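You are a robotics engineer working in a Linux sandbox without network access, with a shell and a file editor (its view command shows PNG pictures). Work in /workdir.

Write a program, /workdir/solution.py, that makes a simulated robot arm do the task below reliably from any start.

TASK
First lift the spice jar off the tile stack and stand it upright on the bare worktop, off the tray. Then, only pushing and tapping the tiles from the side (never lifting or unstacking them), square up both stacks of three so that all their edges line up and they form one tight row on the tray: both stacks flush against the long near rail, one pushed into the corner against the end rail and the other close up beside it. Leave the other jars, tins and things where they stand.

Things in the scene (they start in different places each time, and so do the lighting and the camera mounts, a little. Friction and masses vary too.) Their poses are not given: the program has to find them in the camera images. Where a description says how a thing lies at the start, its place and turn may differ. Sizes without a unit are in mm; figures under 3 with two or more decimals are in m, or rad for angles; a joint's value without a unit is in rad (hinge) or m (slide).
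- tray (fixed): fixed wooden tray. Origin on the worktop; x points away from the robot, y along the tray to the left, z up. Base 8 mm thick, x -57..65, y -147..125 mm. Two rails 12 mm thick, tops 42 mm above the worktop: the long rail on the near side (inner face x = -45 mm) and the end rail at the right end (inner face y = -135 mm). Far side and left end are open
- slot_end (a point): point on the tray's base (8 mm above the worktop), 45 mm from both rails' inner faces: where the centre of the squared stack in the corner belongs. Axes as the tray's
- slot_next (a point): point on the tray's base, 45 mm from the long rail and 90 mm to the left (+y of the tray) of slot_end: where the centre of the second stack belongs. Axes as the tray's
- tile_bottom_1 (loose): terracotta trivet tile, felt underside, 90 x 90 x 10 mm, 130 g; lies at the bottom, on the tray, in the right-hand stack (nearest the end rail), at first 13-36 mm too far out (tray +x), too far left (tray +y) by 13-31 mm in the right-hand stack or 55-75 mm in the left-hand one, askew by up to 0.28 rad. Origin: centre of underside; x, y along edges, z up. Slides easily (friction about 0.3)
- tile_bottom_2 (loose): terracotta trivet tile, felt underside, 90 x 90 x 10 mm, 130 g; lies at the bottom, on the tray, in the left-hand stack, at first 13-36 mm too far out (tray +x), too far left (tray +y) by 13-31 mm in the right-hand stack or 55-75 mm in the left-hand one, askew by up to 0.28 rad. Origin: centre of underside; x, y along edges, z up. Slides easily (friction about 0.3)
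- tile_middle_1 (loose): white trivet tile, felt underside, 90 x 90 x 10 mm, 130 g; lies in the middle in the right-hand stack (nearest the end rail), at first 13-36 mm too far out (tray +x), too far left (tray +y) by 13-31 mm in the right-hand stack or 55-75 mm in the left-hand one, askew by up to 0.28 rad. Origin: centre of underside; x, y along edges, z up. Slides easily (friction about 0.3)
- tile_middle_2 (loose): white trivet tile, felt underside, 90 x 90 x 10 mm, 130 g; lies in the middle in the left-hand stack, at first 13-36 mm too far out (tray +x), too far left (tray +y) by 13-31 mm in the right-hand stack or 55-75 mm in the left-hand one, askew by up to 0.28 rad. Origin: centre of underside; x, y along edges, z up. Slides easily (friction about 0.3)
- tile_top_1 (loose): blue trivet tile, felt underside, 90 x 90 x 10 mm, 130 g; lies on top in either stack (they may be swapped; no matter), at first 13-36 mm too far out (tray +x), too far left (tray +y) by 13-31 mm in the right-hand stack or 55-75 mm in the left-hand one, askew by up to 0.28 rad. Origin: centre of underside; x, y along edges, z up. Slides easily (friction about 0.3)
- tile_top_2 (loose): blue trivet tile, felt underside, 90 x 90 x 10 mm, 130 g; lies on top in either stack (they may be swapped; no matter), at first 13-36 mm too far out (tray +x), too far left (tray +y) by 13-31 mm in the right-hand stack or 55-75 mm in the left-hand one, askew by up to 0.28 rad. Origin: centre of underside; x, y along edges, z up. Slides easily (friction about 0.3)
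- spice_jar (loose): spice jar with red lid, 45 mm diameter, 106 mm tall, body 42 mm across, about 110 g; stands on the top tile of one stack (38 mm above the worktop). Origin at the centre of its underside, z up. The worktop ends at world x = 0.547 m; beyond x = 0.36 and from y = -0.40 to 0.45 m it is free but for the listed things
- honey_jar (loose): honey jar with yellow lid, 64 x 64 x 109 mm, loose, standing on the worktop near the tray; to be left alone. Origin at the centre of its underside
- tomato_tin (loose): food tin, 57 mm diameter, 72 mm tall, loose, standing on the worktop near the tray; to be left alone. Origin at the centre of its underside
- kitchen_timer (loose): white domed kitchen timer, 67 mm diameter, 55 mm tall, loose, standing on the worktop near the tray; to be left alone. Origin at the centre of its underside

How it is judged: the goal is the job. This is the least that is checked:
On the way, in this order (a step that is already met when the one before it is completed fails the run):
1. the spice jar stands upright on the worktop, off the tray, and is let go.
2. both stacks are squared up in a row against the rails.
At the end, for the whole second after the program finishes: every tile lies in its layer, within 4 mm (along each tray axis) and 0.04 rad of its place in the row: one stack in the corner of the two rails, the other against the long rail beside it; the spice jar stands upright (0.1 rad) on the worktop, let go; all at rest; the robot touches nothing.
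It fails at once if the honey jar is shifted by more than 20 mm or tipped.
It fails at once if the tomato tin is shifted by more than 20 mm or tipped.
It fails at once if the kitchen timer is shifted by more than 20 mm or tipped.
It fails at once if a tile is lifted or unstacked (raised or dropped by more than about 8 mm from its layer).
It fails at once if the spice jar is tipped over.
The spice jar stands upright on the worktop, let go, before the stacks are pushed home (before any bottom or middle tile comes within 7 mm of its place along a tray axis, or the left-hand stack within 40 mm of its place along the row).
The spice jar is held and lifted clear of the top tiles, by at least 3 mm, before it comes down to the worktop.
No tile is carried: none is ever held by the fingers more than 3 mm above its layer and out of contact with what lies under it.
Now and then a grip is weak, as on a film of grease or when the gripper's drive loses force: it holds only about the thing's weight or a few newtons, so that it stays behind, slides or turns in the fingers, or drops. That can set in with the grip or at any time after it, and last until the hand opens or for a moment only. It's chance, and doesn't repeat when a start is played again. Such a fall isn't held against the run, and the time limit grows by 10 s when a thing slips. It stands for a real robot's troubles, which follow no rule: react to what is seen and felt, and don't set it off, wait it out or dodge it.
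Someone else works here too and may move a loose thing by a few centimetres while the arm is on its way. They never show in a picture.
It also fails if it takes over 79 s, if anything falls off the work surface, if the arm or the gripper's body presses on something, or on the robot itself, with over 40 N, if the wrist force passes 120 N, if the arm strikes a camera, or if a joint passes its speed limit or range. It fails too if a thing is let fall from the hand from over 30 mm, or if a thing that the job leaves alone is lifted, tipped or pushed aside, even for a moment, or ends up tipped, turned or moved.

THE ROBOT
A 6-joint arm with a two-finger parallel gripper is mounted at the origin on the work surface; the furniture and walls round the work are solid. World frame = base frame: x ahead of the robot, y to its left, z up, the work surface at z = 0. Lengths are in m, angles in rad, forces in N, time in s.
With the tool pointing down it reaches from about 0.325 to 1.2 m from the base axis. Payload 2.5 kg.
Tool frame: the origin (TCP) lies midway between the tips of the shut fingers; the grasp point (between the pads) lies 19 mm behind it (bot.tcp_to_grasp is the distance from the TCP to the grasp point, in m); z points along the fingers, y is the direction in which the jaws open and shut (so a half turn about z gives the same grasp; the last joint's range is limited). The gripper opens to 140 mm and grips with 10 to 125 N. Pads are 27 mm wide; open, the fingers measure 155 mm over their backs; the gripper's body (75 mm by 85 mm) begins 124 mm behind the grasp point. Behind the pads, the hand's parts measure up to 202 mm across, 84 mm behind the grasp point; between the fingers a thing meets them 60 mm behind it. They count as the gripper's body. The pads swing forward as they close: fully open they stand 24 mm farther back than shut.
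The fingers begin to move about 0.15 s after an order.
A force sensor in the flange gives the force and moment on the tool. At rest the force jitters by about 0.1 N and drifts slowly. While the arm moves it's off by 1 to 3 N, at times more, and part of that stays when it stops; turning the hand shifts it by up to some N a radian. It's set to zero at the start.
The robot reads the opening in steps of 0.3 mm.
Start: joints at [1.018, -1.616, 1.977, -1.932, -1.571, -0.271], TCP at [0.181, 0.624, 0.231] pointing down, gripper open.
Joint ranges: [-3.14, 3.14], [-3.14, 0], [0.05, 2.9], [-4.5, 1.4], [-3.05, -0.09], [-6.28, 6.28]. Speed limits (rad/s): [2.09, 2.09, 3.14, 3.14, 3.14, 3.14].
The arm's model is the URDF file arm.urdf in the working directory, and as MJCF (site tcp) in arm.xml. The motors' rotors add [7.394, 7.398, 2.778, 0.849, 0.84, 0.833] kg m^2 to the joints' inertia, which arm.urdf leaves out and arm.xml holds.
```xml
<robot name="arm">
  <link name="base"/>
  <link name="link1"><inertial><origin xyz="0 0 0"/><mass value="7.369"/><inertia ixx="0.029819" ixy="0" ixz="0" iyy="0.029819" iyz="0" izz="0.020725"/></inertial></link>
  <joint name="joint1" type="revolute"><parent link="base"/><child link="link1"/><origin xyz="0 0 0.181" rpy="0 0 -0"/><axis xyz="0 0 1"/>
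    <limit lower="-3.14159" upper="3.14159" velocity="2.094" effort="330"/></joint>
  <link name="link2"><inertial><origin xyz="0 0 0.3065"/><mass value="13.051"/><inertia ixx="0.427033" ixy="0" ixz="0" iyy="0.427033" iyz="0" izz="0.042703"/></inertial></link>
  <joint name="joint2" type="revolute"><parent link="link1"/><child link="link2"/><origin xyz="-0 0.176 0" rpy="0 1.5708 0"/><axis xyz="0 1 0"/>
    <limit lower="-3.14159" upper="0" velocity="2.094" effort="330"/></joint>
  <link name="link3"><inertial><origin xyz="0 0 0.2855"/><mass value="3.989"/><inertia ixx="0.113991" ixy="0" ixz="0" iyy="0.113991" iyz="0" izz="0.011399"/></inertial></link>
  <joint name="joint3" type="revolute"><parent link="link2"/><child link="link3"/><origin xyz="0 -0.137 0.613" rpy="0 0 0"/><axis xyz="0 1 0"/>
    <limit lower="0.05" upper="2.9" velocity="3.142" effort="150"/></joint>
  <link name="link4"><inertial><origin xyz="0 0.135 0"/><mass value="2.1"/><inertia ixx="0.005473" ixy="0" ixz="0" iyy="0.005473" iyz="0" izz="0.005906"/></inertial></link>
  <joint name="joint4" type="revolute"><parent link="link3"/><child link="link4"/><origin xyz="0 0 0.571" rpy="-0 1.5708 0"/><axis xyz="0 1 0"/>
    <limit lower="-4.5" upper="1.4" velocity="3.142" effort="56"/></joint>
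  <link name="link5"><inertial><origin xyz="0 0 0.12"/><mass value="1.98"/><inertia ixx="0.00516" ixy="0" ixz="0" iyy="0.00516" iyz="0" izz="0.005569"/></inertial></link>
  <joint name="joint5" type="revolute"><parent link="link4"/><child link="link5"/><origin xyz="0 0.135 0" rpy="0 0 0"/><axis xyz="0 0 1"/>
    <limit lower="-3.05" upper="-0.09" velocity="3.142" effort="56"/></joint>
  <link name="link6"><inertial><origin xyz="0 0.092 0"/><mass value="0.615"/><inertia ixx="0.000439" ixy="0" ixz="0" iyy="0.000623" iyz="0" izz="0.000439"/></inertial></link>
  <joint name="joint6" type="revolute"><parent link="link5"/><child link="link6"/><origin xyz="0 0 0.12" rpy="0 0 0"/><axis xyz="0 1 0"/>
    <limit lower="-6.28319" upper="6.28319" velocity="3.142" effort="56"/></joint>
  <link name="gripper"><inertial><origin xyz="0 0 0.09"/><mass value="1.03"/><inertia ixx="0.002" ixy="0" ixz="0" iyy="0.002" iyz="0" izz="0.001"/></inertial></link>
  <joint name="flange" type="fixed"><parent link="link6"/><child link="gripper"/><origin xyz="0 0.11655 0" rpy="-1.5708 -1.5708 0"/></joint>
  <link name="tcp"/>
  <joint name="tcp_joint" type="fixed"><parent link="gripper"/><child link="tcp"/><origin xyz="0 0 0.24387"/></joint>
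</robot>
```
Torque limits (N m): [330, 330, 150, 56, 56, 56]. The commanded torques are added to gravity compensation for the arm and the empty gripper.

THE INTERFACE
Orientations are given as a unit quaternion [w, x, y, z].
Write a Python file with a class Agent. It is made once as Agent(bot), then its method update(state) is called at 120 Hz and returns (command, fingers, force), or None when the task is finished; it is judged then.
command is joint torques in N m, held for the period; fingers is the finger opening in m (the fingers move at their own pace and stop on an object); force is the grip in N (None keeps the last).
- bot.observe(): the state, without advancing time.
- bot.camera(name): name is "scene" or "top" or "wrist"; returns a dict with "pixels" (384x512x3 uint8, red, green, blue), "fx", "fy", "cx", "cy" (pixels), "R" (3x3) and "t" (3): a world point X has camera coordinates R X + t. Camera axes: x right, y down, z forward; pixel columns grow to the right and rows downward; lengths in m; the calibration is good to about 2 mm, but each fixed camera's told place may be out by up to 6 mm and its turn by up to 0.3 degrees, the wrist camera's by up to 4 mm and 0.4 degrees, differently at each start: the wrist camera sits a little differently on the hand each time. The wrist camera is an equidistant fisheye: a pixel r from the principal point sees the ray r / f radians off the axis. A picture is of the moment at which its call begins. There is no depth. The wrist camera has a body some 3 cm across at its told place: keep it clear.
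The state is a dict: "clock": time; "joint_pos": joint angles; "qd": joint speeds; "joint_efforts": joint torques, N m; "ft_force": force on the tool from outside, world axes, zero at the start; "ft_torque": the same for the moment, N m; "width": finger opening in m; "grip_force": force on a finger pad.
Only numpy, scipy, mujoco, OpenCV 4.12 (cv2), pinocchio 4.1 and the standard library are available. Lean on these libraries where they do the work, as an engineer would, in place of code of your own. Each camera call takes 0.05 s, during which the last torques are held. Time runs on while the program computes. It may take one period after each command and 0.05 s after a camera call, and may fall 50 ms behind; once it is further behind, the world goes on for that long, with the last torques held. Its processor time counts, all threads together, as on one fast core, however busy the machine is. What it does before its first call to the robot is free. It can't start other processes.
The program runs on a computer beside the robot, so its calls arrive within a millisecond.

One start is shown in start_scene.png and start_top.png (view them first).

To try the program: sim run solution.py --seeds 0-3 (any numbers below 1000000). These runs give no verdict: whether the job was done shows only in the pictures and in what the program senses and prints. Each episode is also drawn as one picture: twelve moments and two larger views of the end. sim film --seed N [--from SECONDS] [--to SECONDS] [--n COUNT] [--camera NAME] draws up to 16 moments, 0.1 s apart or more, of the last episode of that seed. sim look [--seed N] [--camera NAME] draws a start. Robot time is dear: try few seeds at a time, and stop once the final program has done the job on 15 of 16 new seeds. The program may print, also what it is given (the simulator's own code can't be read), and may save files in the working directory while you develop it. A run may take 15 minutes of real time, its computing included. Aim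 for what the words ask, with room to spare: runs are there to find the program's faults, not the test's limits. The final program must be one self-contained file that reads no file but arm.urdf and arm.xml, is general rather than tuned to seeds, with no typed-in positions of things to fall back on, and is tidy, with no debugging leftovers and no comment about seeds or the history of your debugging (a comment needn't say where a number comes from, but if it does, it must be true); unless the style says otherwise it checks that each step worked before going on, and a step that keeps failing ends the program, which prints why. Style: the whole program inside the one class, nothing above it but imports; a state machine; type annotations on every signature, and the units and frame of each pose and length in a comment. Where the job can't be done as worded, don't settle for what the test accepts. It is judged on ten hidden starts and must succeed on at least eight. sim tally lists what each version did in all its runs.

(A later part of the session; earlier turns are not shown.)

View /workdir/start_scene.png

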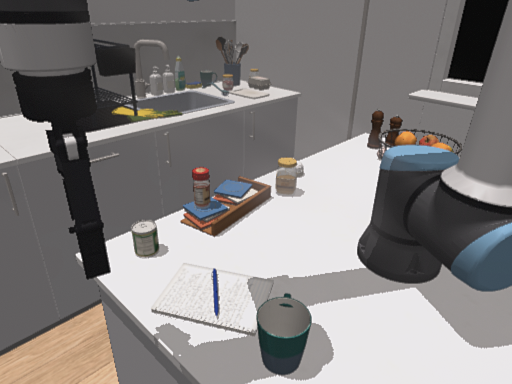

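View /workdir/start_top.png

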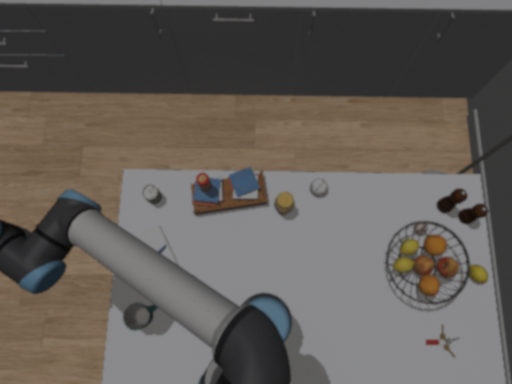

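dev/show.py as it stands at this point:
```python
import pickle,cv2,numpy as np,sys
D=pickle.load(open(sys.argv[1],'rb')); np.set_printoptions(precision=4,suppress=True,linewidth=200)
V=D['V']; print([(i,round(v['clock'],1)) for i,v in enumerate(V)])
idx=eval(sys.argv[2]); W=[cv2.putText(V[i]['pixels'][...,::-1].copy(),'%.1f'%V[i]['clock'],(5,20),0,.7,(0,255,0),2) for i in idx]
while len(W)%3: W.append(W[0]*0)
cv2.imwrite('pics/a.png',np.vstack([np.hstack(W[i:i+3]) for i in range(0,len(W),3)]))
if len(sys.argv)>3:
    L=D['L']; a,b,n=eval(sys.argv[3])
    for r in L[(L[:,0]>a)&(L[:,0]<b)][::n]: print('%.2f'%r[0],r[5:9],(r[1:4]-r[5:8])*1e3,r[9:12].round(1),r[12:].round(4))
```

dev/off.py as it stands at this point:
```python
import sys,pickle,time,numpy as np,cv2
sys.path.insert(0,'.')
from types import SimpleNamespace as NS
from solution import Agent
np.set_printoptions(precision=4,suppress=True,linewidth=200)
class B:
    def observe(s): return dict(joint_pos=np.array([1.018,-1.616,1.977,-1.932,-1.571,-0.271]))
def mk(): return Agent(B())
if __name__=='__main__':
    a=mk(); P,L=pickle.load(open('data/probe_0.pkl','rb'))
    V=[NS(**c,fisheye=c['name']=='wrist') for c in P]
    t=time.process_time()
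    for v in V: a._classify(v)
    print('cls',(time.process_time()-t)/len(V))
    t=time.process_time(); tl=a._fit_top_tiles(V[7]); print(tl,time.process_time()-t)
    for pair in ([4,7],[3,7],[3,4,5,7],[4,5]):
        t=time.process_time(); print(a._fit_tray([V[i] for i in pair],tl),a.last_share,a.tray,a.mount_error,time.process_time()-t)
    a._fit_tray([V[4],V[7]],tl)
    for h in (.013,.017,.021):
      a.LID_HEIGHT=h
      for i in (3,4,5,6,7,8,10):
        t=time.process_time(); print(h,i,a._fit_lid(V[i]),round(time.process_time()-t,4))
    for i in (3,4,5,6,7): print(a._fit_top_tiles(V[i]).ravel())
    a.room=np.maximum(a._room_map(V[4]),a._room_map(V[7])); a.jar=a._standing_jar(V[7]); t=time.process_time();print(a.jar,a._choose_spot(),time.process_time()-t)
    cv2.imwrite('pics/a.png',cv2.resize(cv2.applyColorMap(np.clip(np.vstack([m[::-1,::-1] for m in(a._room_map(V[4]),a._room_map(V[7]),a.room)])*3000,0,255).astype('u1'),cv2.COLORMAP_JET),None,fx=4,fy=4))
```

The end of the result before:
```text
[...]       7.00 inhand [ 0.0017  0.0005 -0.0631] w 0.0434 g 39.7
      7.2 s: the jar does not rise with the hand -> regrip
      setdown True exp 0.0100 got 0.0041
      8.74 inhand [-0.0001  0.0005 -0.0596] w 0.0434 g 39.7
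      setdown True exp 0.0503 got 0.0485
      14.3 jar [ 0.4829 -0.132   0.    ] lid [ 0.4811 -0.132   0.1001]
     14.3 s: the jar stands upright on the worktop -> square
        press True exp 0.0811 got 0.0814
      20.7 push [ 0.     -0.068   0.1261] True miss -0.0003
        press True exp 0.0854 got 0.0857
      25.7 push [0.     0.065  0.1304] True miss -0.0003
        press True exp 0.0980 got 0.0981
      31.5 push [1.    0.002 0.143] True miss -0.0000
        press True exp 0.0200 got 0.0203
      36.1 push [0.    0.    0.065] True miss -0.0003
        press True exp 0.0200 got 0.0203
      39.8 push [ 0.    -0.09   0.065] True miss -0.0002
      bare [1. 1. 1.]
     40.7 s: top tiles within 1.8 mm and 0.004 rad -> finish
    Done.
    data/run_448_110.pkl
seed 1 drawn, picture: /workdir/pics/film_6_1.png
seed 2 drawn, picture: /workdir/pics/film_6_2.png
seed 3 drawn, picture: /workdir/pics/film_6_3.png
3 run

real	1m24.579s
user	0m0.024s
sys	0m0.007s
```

```bash
cd /workdir; python dev/show.py data/run_437_127.pkl "[1]" "(8.5,8.9,1)"; cat > dev/o2.py <<'E'
import sys; sys.path.insert(0,'dev')
from off import *
D=pickle.load(open(sys.argv[1],'rb')); a=mk(); V=[NS(**v) for v in D['V'][:3]]
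for v in V: a._classify(v)
tl=a._fit_top_tiles(V[2]); print(tl); print(a._fit_tray(V[1:3],tl),a.tray,a.last_share)
rows=[]
for v in V[1:3]:
    m=np.zeros_like(v.pixels); m[v.wood]=(0,128,255); m[v.blue]=(255,0,0); m[v.red]=(0,0,255); m[v.grey]=(128,128,128); m[v.dark]=(0,80,0)
    rows.append(np.hstack([v.pixels[...,::-1],m]))
cv2.imwrite('pics/a.png',cv2.resize(np.vstack(rows),None,fx=1.6,fy=1.6))
E
python dev/o2.py data/run_435_19.pkl
```

View /workdir/pics/a.png

```text
[(0, 0.2), (1, 2.3), (2, 3.8), (3, 4.6), (4, 5.8), (5, 6.8), (6, 6.9), (7, 7.1), (8, 7.7), (9, 8.6), (10, 8.7), (11, 8.9), (12, 9.4), (13, 10.3), (14, 10.5), (15, 10.7), (16, 11.1), (17, 12.1), (18, 12.2), (19, 12.4), (20, 13.7), (21, 14.7), (22, 14.8), (23, 15.0), (24, 15.4), (25, 16.4), (26, 16.6), (27, 16.8), (28, 17.2), (29, 18.1), (30, 18.2), (31, 18.4), (32, 18.5), (33, 18.7), (34, 18.8), (35, 18.9), (36, 19.0), (37, 19.2), (38, 19.3), (39, 19.4), (40, 19.5), (41, 19.7), (42, 19.8), (43, 19.9), (44, 20.0), (45, 20.2), (46, 20.3), (47, 20.4), (48, 20.5), (49, 20.7), (50, 20.9), (51, 22.3), (52, 23.8), (53, 24.8), (54, 49.9)]
8.51 [ 0.4438  0.0514  0.0862 -0.0722] [-0.2411  0.072  -0.2   ] [-1.3 -0.6  2.1] [ 0.0434 39.7399]
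8.52 [ 0.4438  0.0514  0.0862 -0.0722] [-0.2372  0.0484 -0.1934] [-1.  -0.7  2.4] [ 0.0434 39.7398]
8.53 [ 0.4438  0.0514  0.0862 -0.0722] [-0.2409  0.0663 -0.2016] [-0.9 -0.5  2. ] [ 0.0434 39.7493]
8.53 [ 0.4437  0.0514  0.0862 -0.0722] [-0.2316  0.0688 -0.1929] [-1.4 -0.4  2.4] [ 0.0434 39.7466]
8.54 [ 0.4438  0.0514  0.0862 -0.0722] [-0.2375  0.0688 -0.198 ] [-1.2 -0.5  2.2] [ 0.0434 39.747 ]
8.55 [ 0.4438  0.0513  0.0862 -0.0722] [-0.2382  0.0828 -0.1959] [-1.1 -0.6  1.9] [ 0.0434 39.7517]
8.56 [ 0.4438  0.0514  0.0862 -0.0722] [-0.2387  0.0653 -0.197 ] [-1.1 -0.8  2.1] [ 0.0434 39.744 ]
8.57 [ 0.4437  0.0514  0.0862 -0.0722] [-0.2285  0.0649 -0.1795] [-1.1 -0.8  2.3] [ 0.0434 39.7388]
8.62 [ 0.4437  0.0514  0.0862 -0.0722] [-0.2321  0.0535 -0.1796] [-1.2 -0.7  2.3] [ 0.0434 39.7411]
8.63 [ 0.4438  0.0514  0.0862 -0.0722] [-0.2395  0.0716 -0.1735] [-1.2 -0.7  1.7] [ 0.0434 39.7472]
8.64 [ 0.4437  0.0514  0.0862 -0.0722] [-0.225   0.0648 -0.1544] [-0.8 -1.1  0.3] [ 0.0434 39.7101]
8.65 [ 0.4437  0.0514  0.0862 -0.0722] [-0.1998  0.052  -0.1192] [-0.8 -0.8 -1.7] [ 0.0434 39.575 ]
8.66 [ 0.4437  0.0514  0.0863 -0.0722] [-0.1508  0.037  -0.0633] [-1.2 -0.6 -2.5] [ 0.0434 39.5671]
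8.67 [ 0.4436  0.0514  0.0864 -0.0722] [-0.0982  0.0306 -0.0217] [-1.3 -0.6 -2.5] [ 0.0434 39.5607]
8.68 [ 0.4436  0.0514  0.0865 -0.0722] [-0.0379  0.0159  0.0376] [-1.4 -0.2 -2.7] [ 0.0434 39.5591]
8.68 [ 0.4435  0.0514  0.0867 -0.0722] [-0.0099  0.0192 -0.1759] [-1.3 -0.6 -2.9] [ 0.0434 39.5581]
8.69 [ 0.4429  0.0516  0.0881 -0.0722] [ 0.573  -0.1341  1.6266] [-1.8 -1.1 -1.9] [ 0.0434 39.554 ]
8.75 [ 0.4427  0.0516  0.0883 -0.0722] [ 0.826  -0.2062  1.9712] [  1.2  -0.3 -12.9] [ 0.0434 39.5694]
8.76 [ 0.4426  0.0516  0.089  -0.0723] [0.     0.     0.5687] [ -9.7  -1.5 -17.7] [ 0.0434 39.6904]
8.77 [ 0.4429  0.0516  0.0901 -0.0722] [-0.2992  0.0514 -0.1135] [-1.1 -1.4  3.3] [ 0.0434 39.6934]
8.78 [ 0.4432  0.0515  0.0908 -0.0721] [-0.5454  0.0947 -0.713 ] [ 0.3 -0.2 10.9] [ 0.0434 39.7297]
8.78 [ 0.4432  0.0515  0.0911 -0.0722] [-0.6193  0.1396 -0.9904] [ 2.2 -2.1 10.4] [ 0.0434 39.7577]
8.79 [ 0.4432  0.0515  0.091  -0.0722] [-0.5755  0.1393 -0.888 ] [ 0.2 -1.9  5.9] [ 0.0434 39.7713]
8.80 [ 0.443   0.0516  0.0906 -0.0722] [-0.3492  0.0712 -0.4942] [ 1.5 -1.5 -0.6] [ 0.0434 39.7891]
8.81 [ 0.4428  0.0516  0.0903 -0.0723] [-0.1466  0.0255 -0.2134] [-2.7 -1.9 -6.9] [ 0.0434 39.7811]
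8.82 [ 0.4426  0.0516  0.0902 -0.0723] [-0.0348  0.0059 -0.0709] [-2.3 -1.7 -4.1] [ 0.0434 39.7723]
8.82 [ 0.4426  0.0517  0.0901 -0.0722] [ 0.0232 -0.0254  0.0053] [-1.4 -0.6 -1.6] [ 0.0434 39.7669]
8.83 [ 0.4426  0.0516  0.0901 -0.0723] [ 0.0438 -0.0134  0.0638] [-1.1 -1.3 -1.5] [ 0.0434 39.7677]
8.84 [ 0.4425  0.0517  0.09   -0.0723] [ 0.0639 -0.0191  0.0845] [-1.1 -1.5 -1.5] [ 0.0434 39.7678]
8.85 [ 0.4425  0.0517  0.09   -0.0723] [ 0.0639 -0.0172  0.0917] [-1.2 -1.  -1.5] [ 0.0434 39.7669]
8.86 [ 0.4425  0.0517  0.09   -0.0722] [ 0.0739 -0.0242  0.1019] [-1.  -1.  -1.2] [ 0.0434 39.7663]
8.87 [ 0.4425  0.0517  0.09   -0.0723] [ 0.0734 -0.0202  0.0916] [-0.9 -1.1 -1.1] [ 0.0434 39.7661]
8.88 [ 0.4425  0.0516  0.0901 -0.0723] [ 0.0633 -0.0155  0.0662] [-0.9 -1.2 -1.5] [ 0.0434 39.7665]
8.88 [ 0.4425  0.0517  0.09   -0.0723] [ 0.095  -0.0293  0.0905] [-1.  -1.2 -1.3] [ 0.0434 39.7663]
8.89 [ 0.4425  0.0517  0.09   -0.0723] [ 0.0954 -0.0169  0.0928] [-1.  -0.9 -1.1] [ 0.0434 39.7661]
[[ 0.4809 -0.0349  0.4997]
 [ 0.4523  0.1042  0.1125]]
False [0.435  0.0193 0.2345] 0.42940038684719534
```

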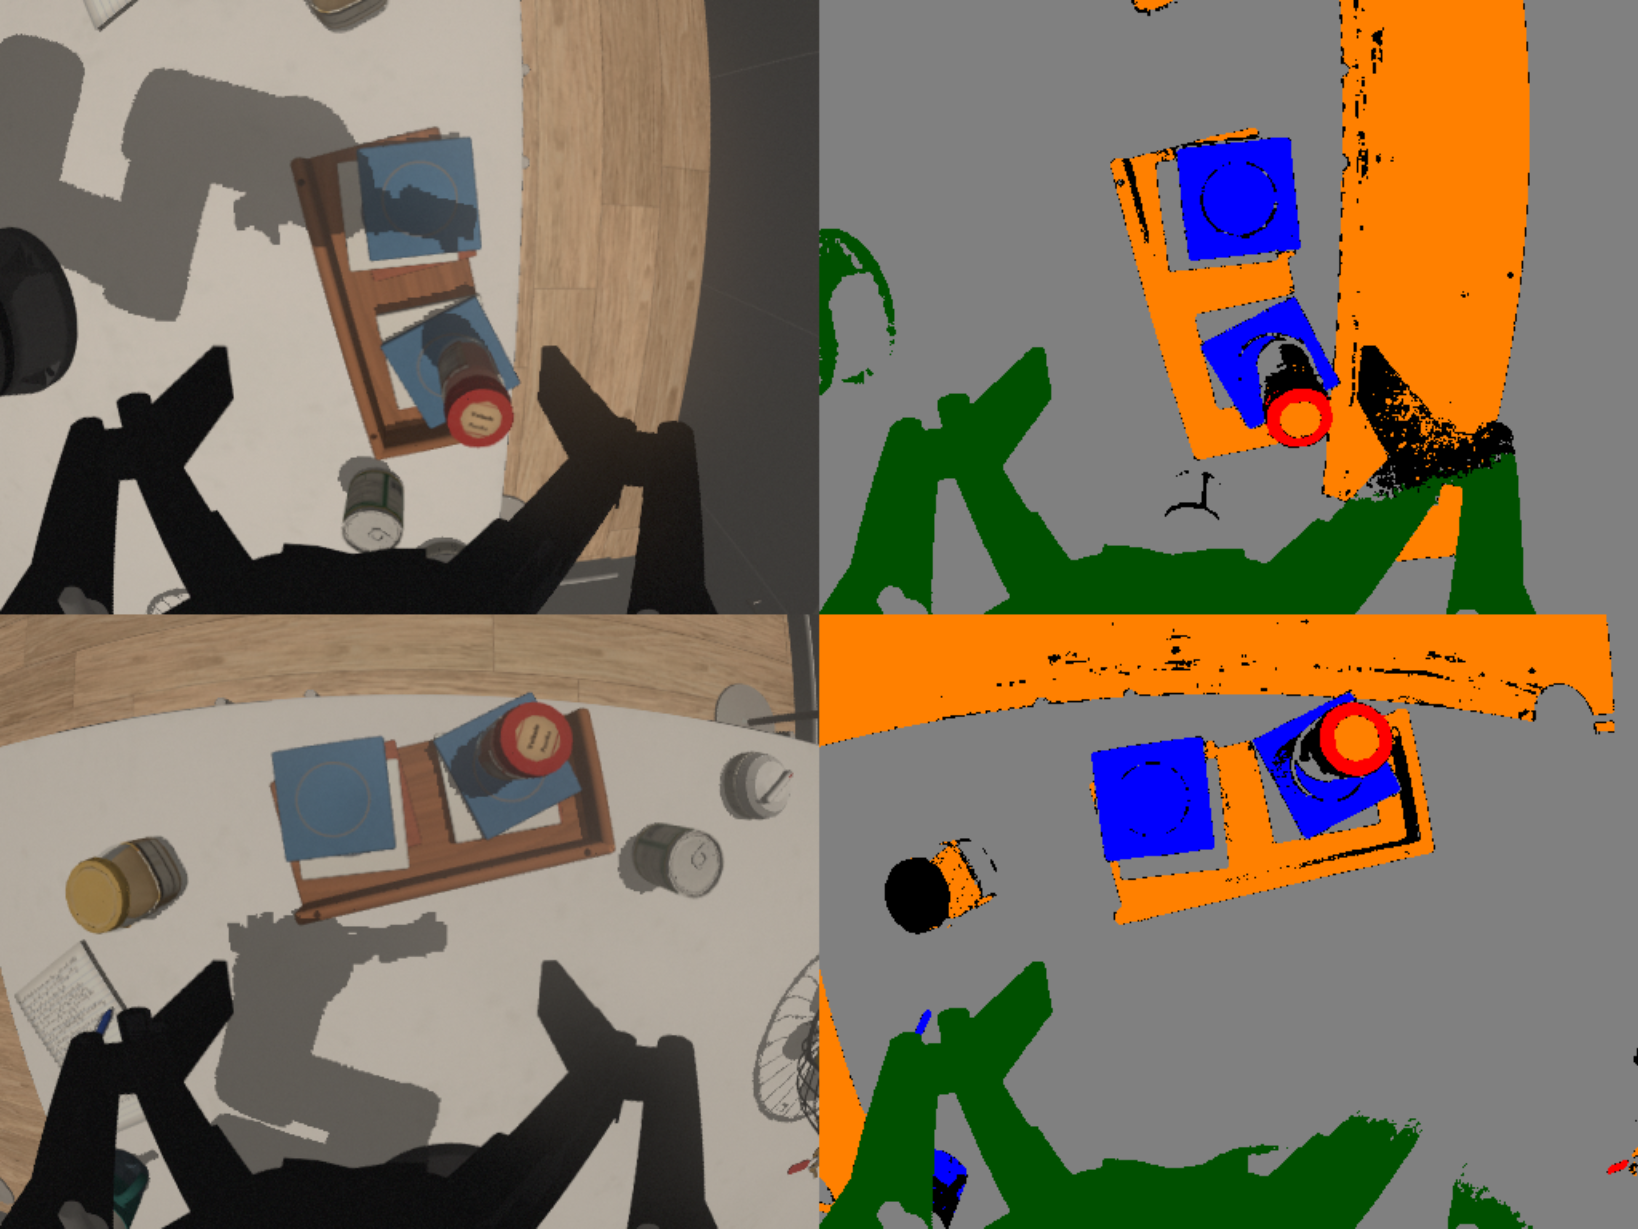

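```bash
cd /workdir; cat > dev/o3.py <<'E'
import sys; sys.path.insert(0,'dev')
from off import *
rows=[]
for f,i,(x,y) in [('run_435_19',1,(180,150)),('run_435_19',2,(220,40)),('run_437_127',4,(150,130)),('run_448_110',5,(150,130))]:
    v=NS(**pickle.load(open(f'data/{f}.pkl','rb'))['V'][i]); Agent._classify(v)
    im=cv2.medianBlur(v.pixels,3); h=cv2.cvtColor(im.astype('f'),cv2.COLOR_RGB2HSV)
    cm=lambda a:cv2.applyColorMap(np.clip(a,0,255).astype('u1'),cv2.COLORMAP_JET)
    m=np.zeros_like(v.pixels); m[v.wood]=(0,128,255); m[v.blue]=(255,0,0); m[v.red]=(0,0,255); m[v.grey]=(128,128,128); m[v.dark]=(0,80,0)
    rows.append(np.hstack([a[y:y+160,x:x+190] for a in (v.pixels[...,::-1],cm((v.hue+10)*255/50),cm(h[...,1]*255/.8),m)]))
    if f=='run_435_19' and i==1:
        for p in [(60,200),(200,360),(300,370),(360,250),(420,300),(470,370),(300,235),(255,265),(210,130),(285,210),(312,258),(100,20),(400,100)]: print(p,im[p[1],p[0]],v.hue[p[1],p[0]])
cv2.imwrite('pics/a.png',cv2.resize(np.vstack(rows),None,fx=2.3,fy=2.3,interpolation=0))
E
python dev/o3.py
```

View /workdir/pics/a.png

```bash
cd /workdir; for i in $(seq 3 22); do f=$(sim look --seed $i --camera wrist | cut -d' ' -f2); cp $f data/wr_$i.png; done; python -c "
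import cv2,numpy as np
I=[cv2.resize(cv2.imread(f'data/wr_{i}.png'),None,fx=.7,fy=.7) for i in range(3,23)]
cv2.imwrite('pics/b.png',np.vstack([np.hstack(I[i:i+5]) for i in range(0,20,5)]))"
```

View /workdir/pics/b.png

```text
(60, 200) [193 184 172] 216.00116
(200, 360) [14 13 14] 250.00002
(300, 370) [15 15 15] 216.00002
(360, 250) [51 43 35] 29.806446
(420, 300) [31 25 21] 21.355927
(470, 370) [62 59 56] 242.85722
(300, 235) [67 41 38] 0.74226606
(255, 265) [69 49 36] 23.052628
(210, 130) [78 58 47] 19.164175
(285, 210) [62 63 68] 222.82759
(312, 258) [161 127  95] 29.348719
(100, 20) [190 181 169] 216.00157
(400, 100) [146 117  88] 30.446808
```

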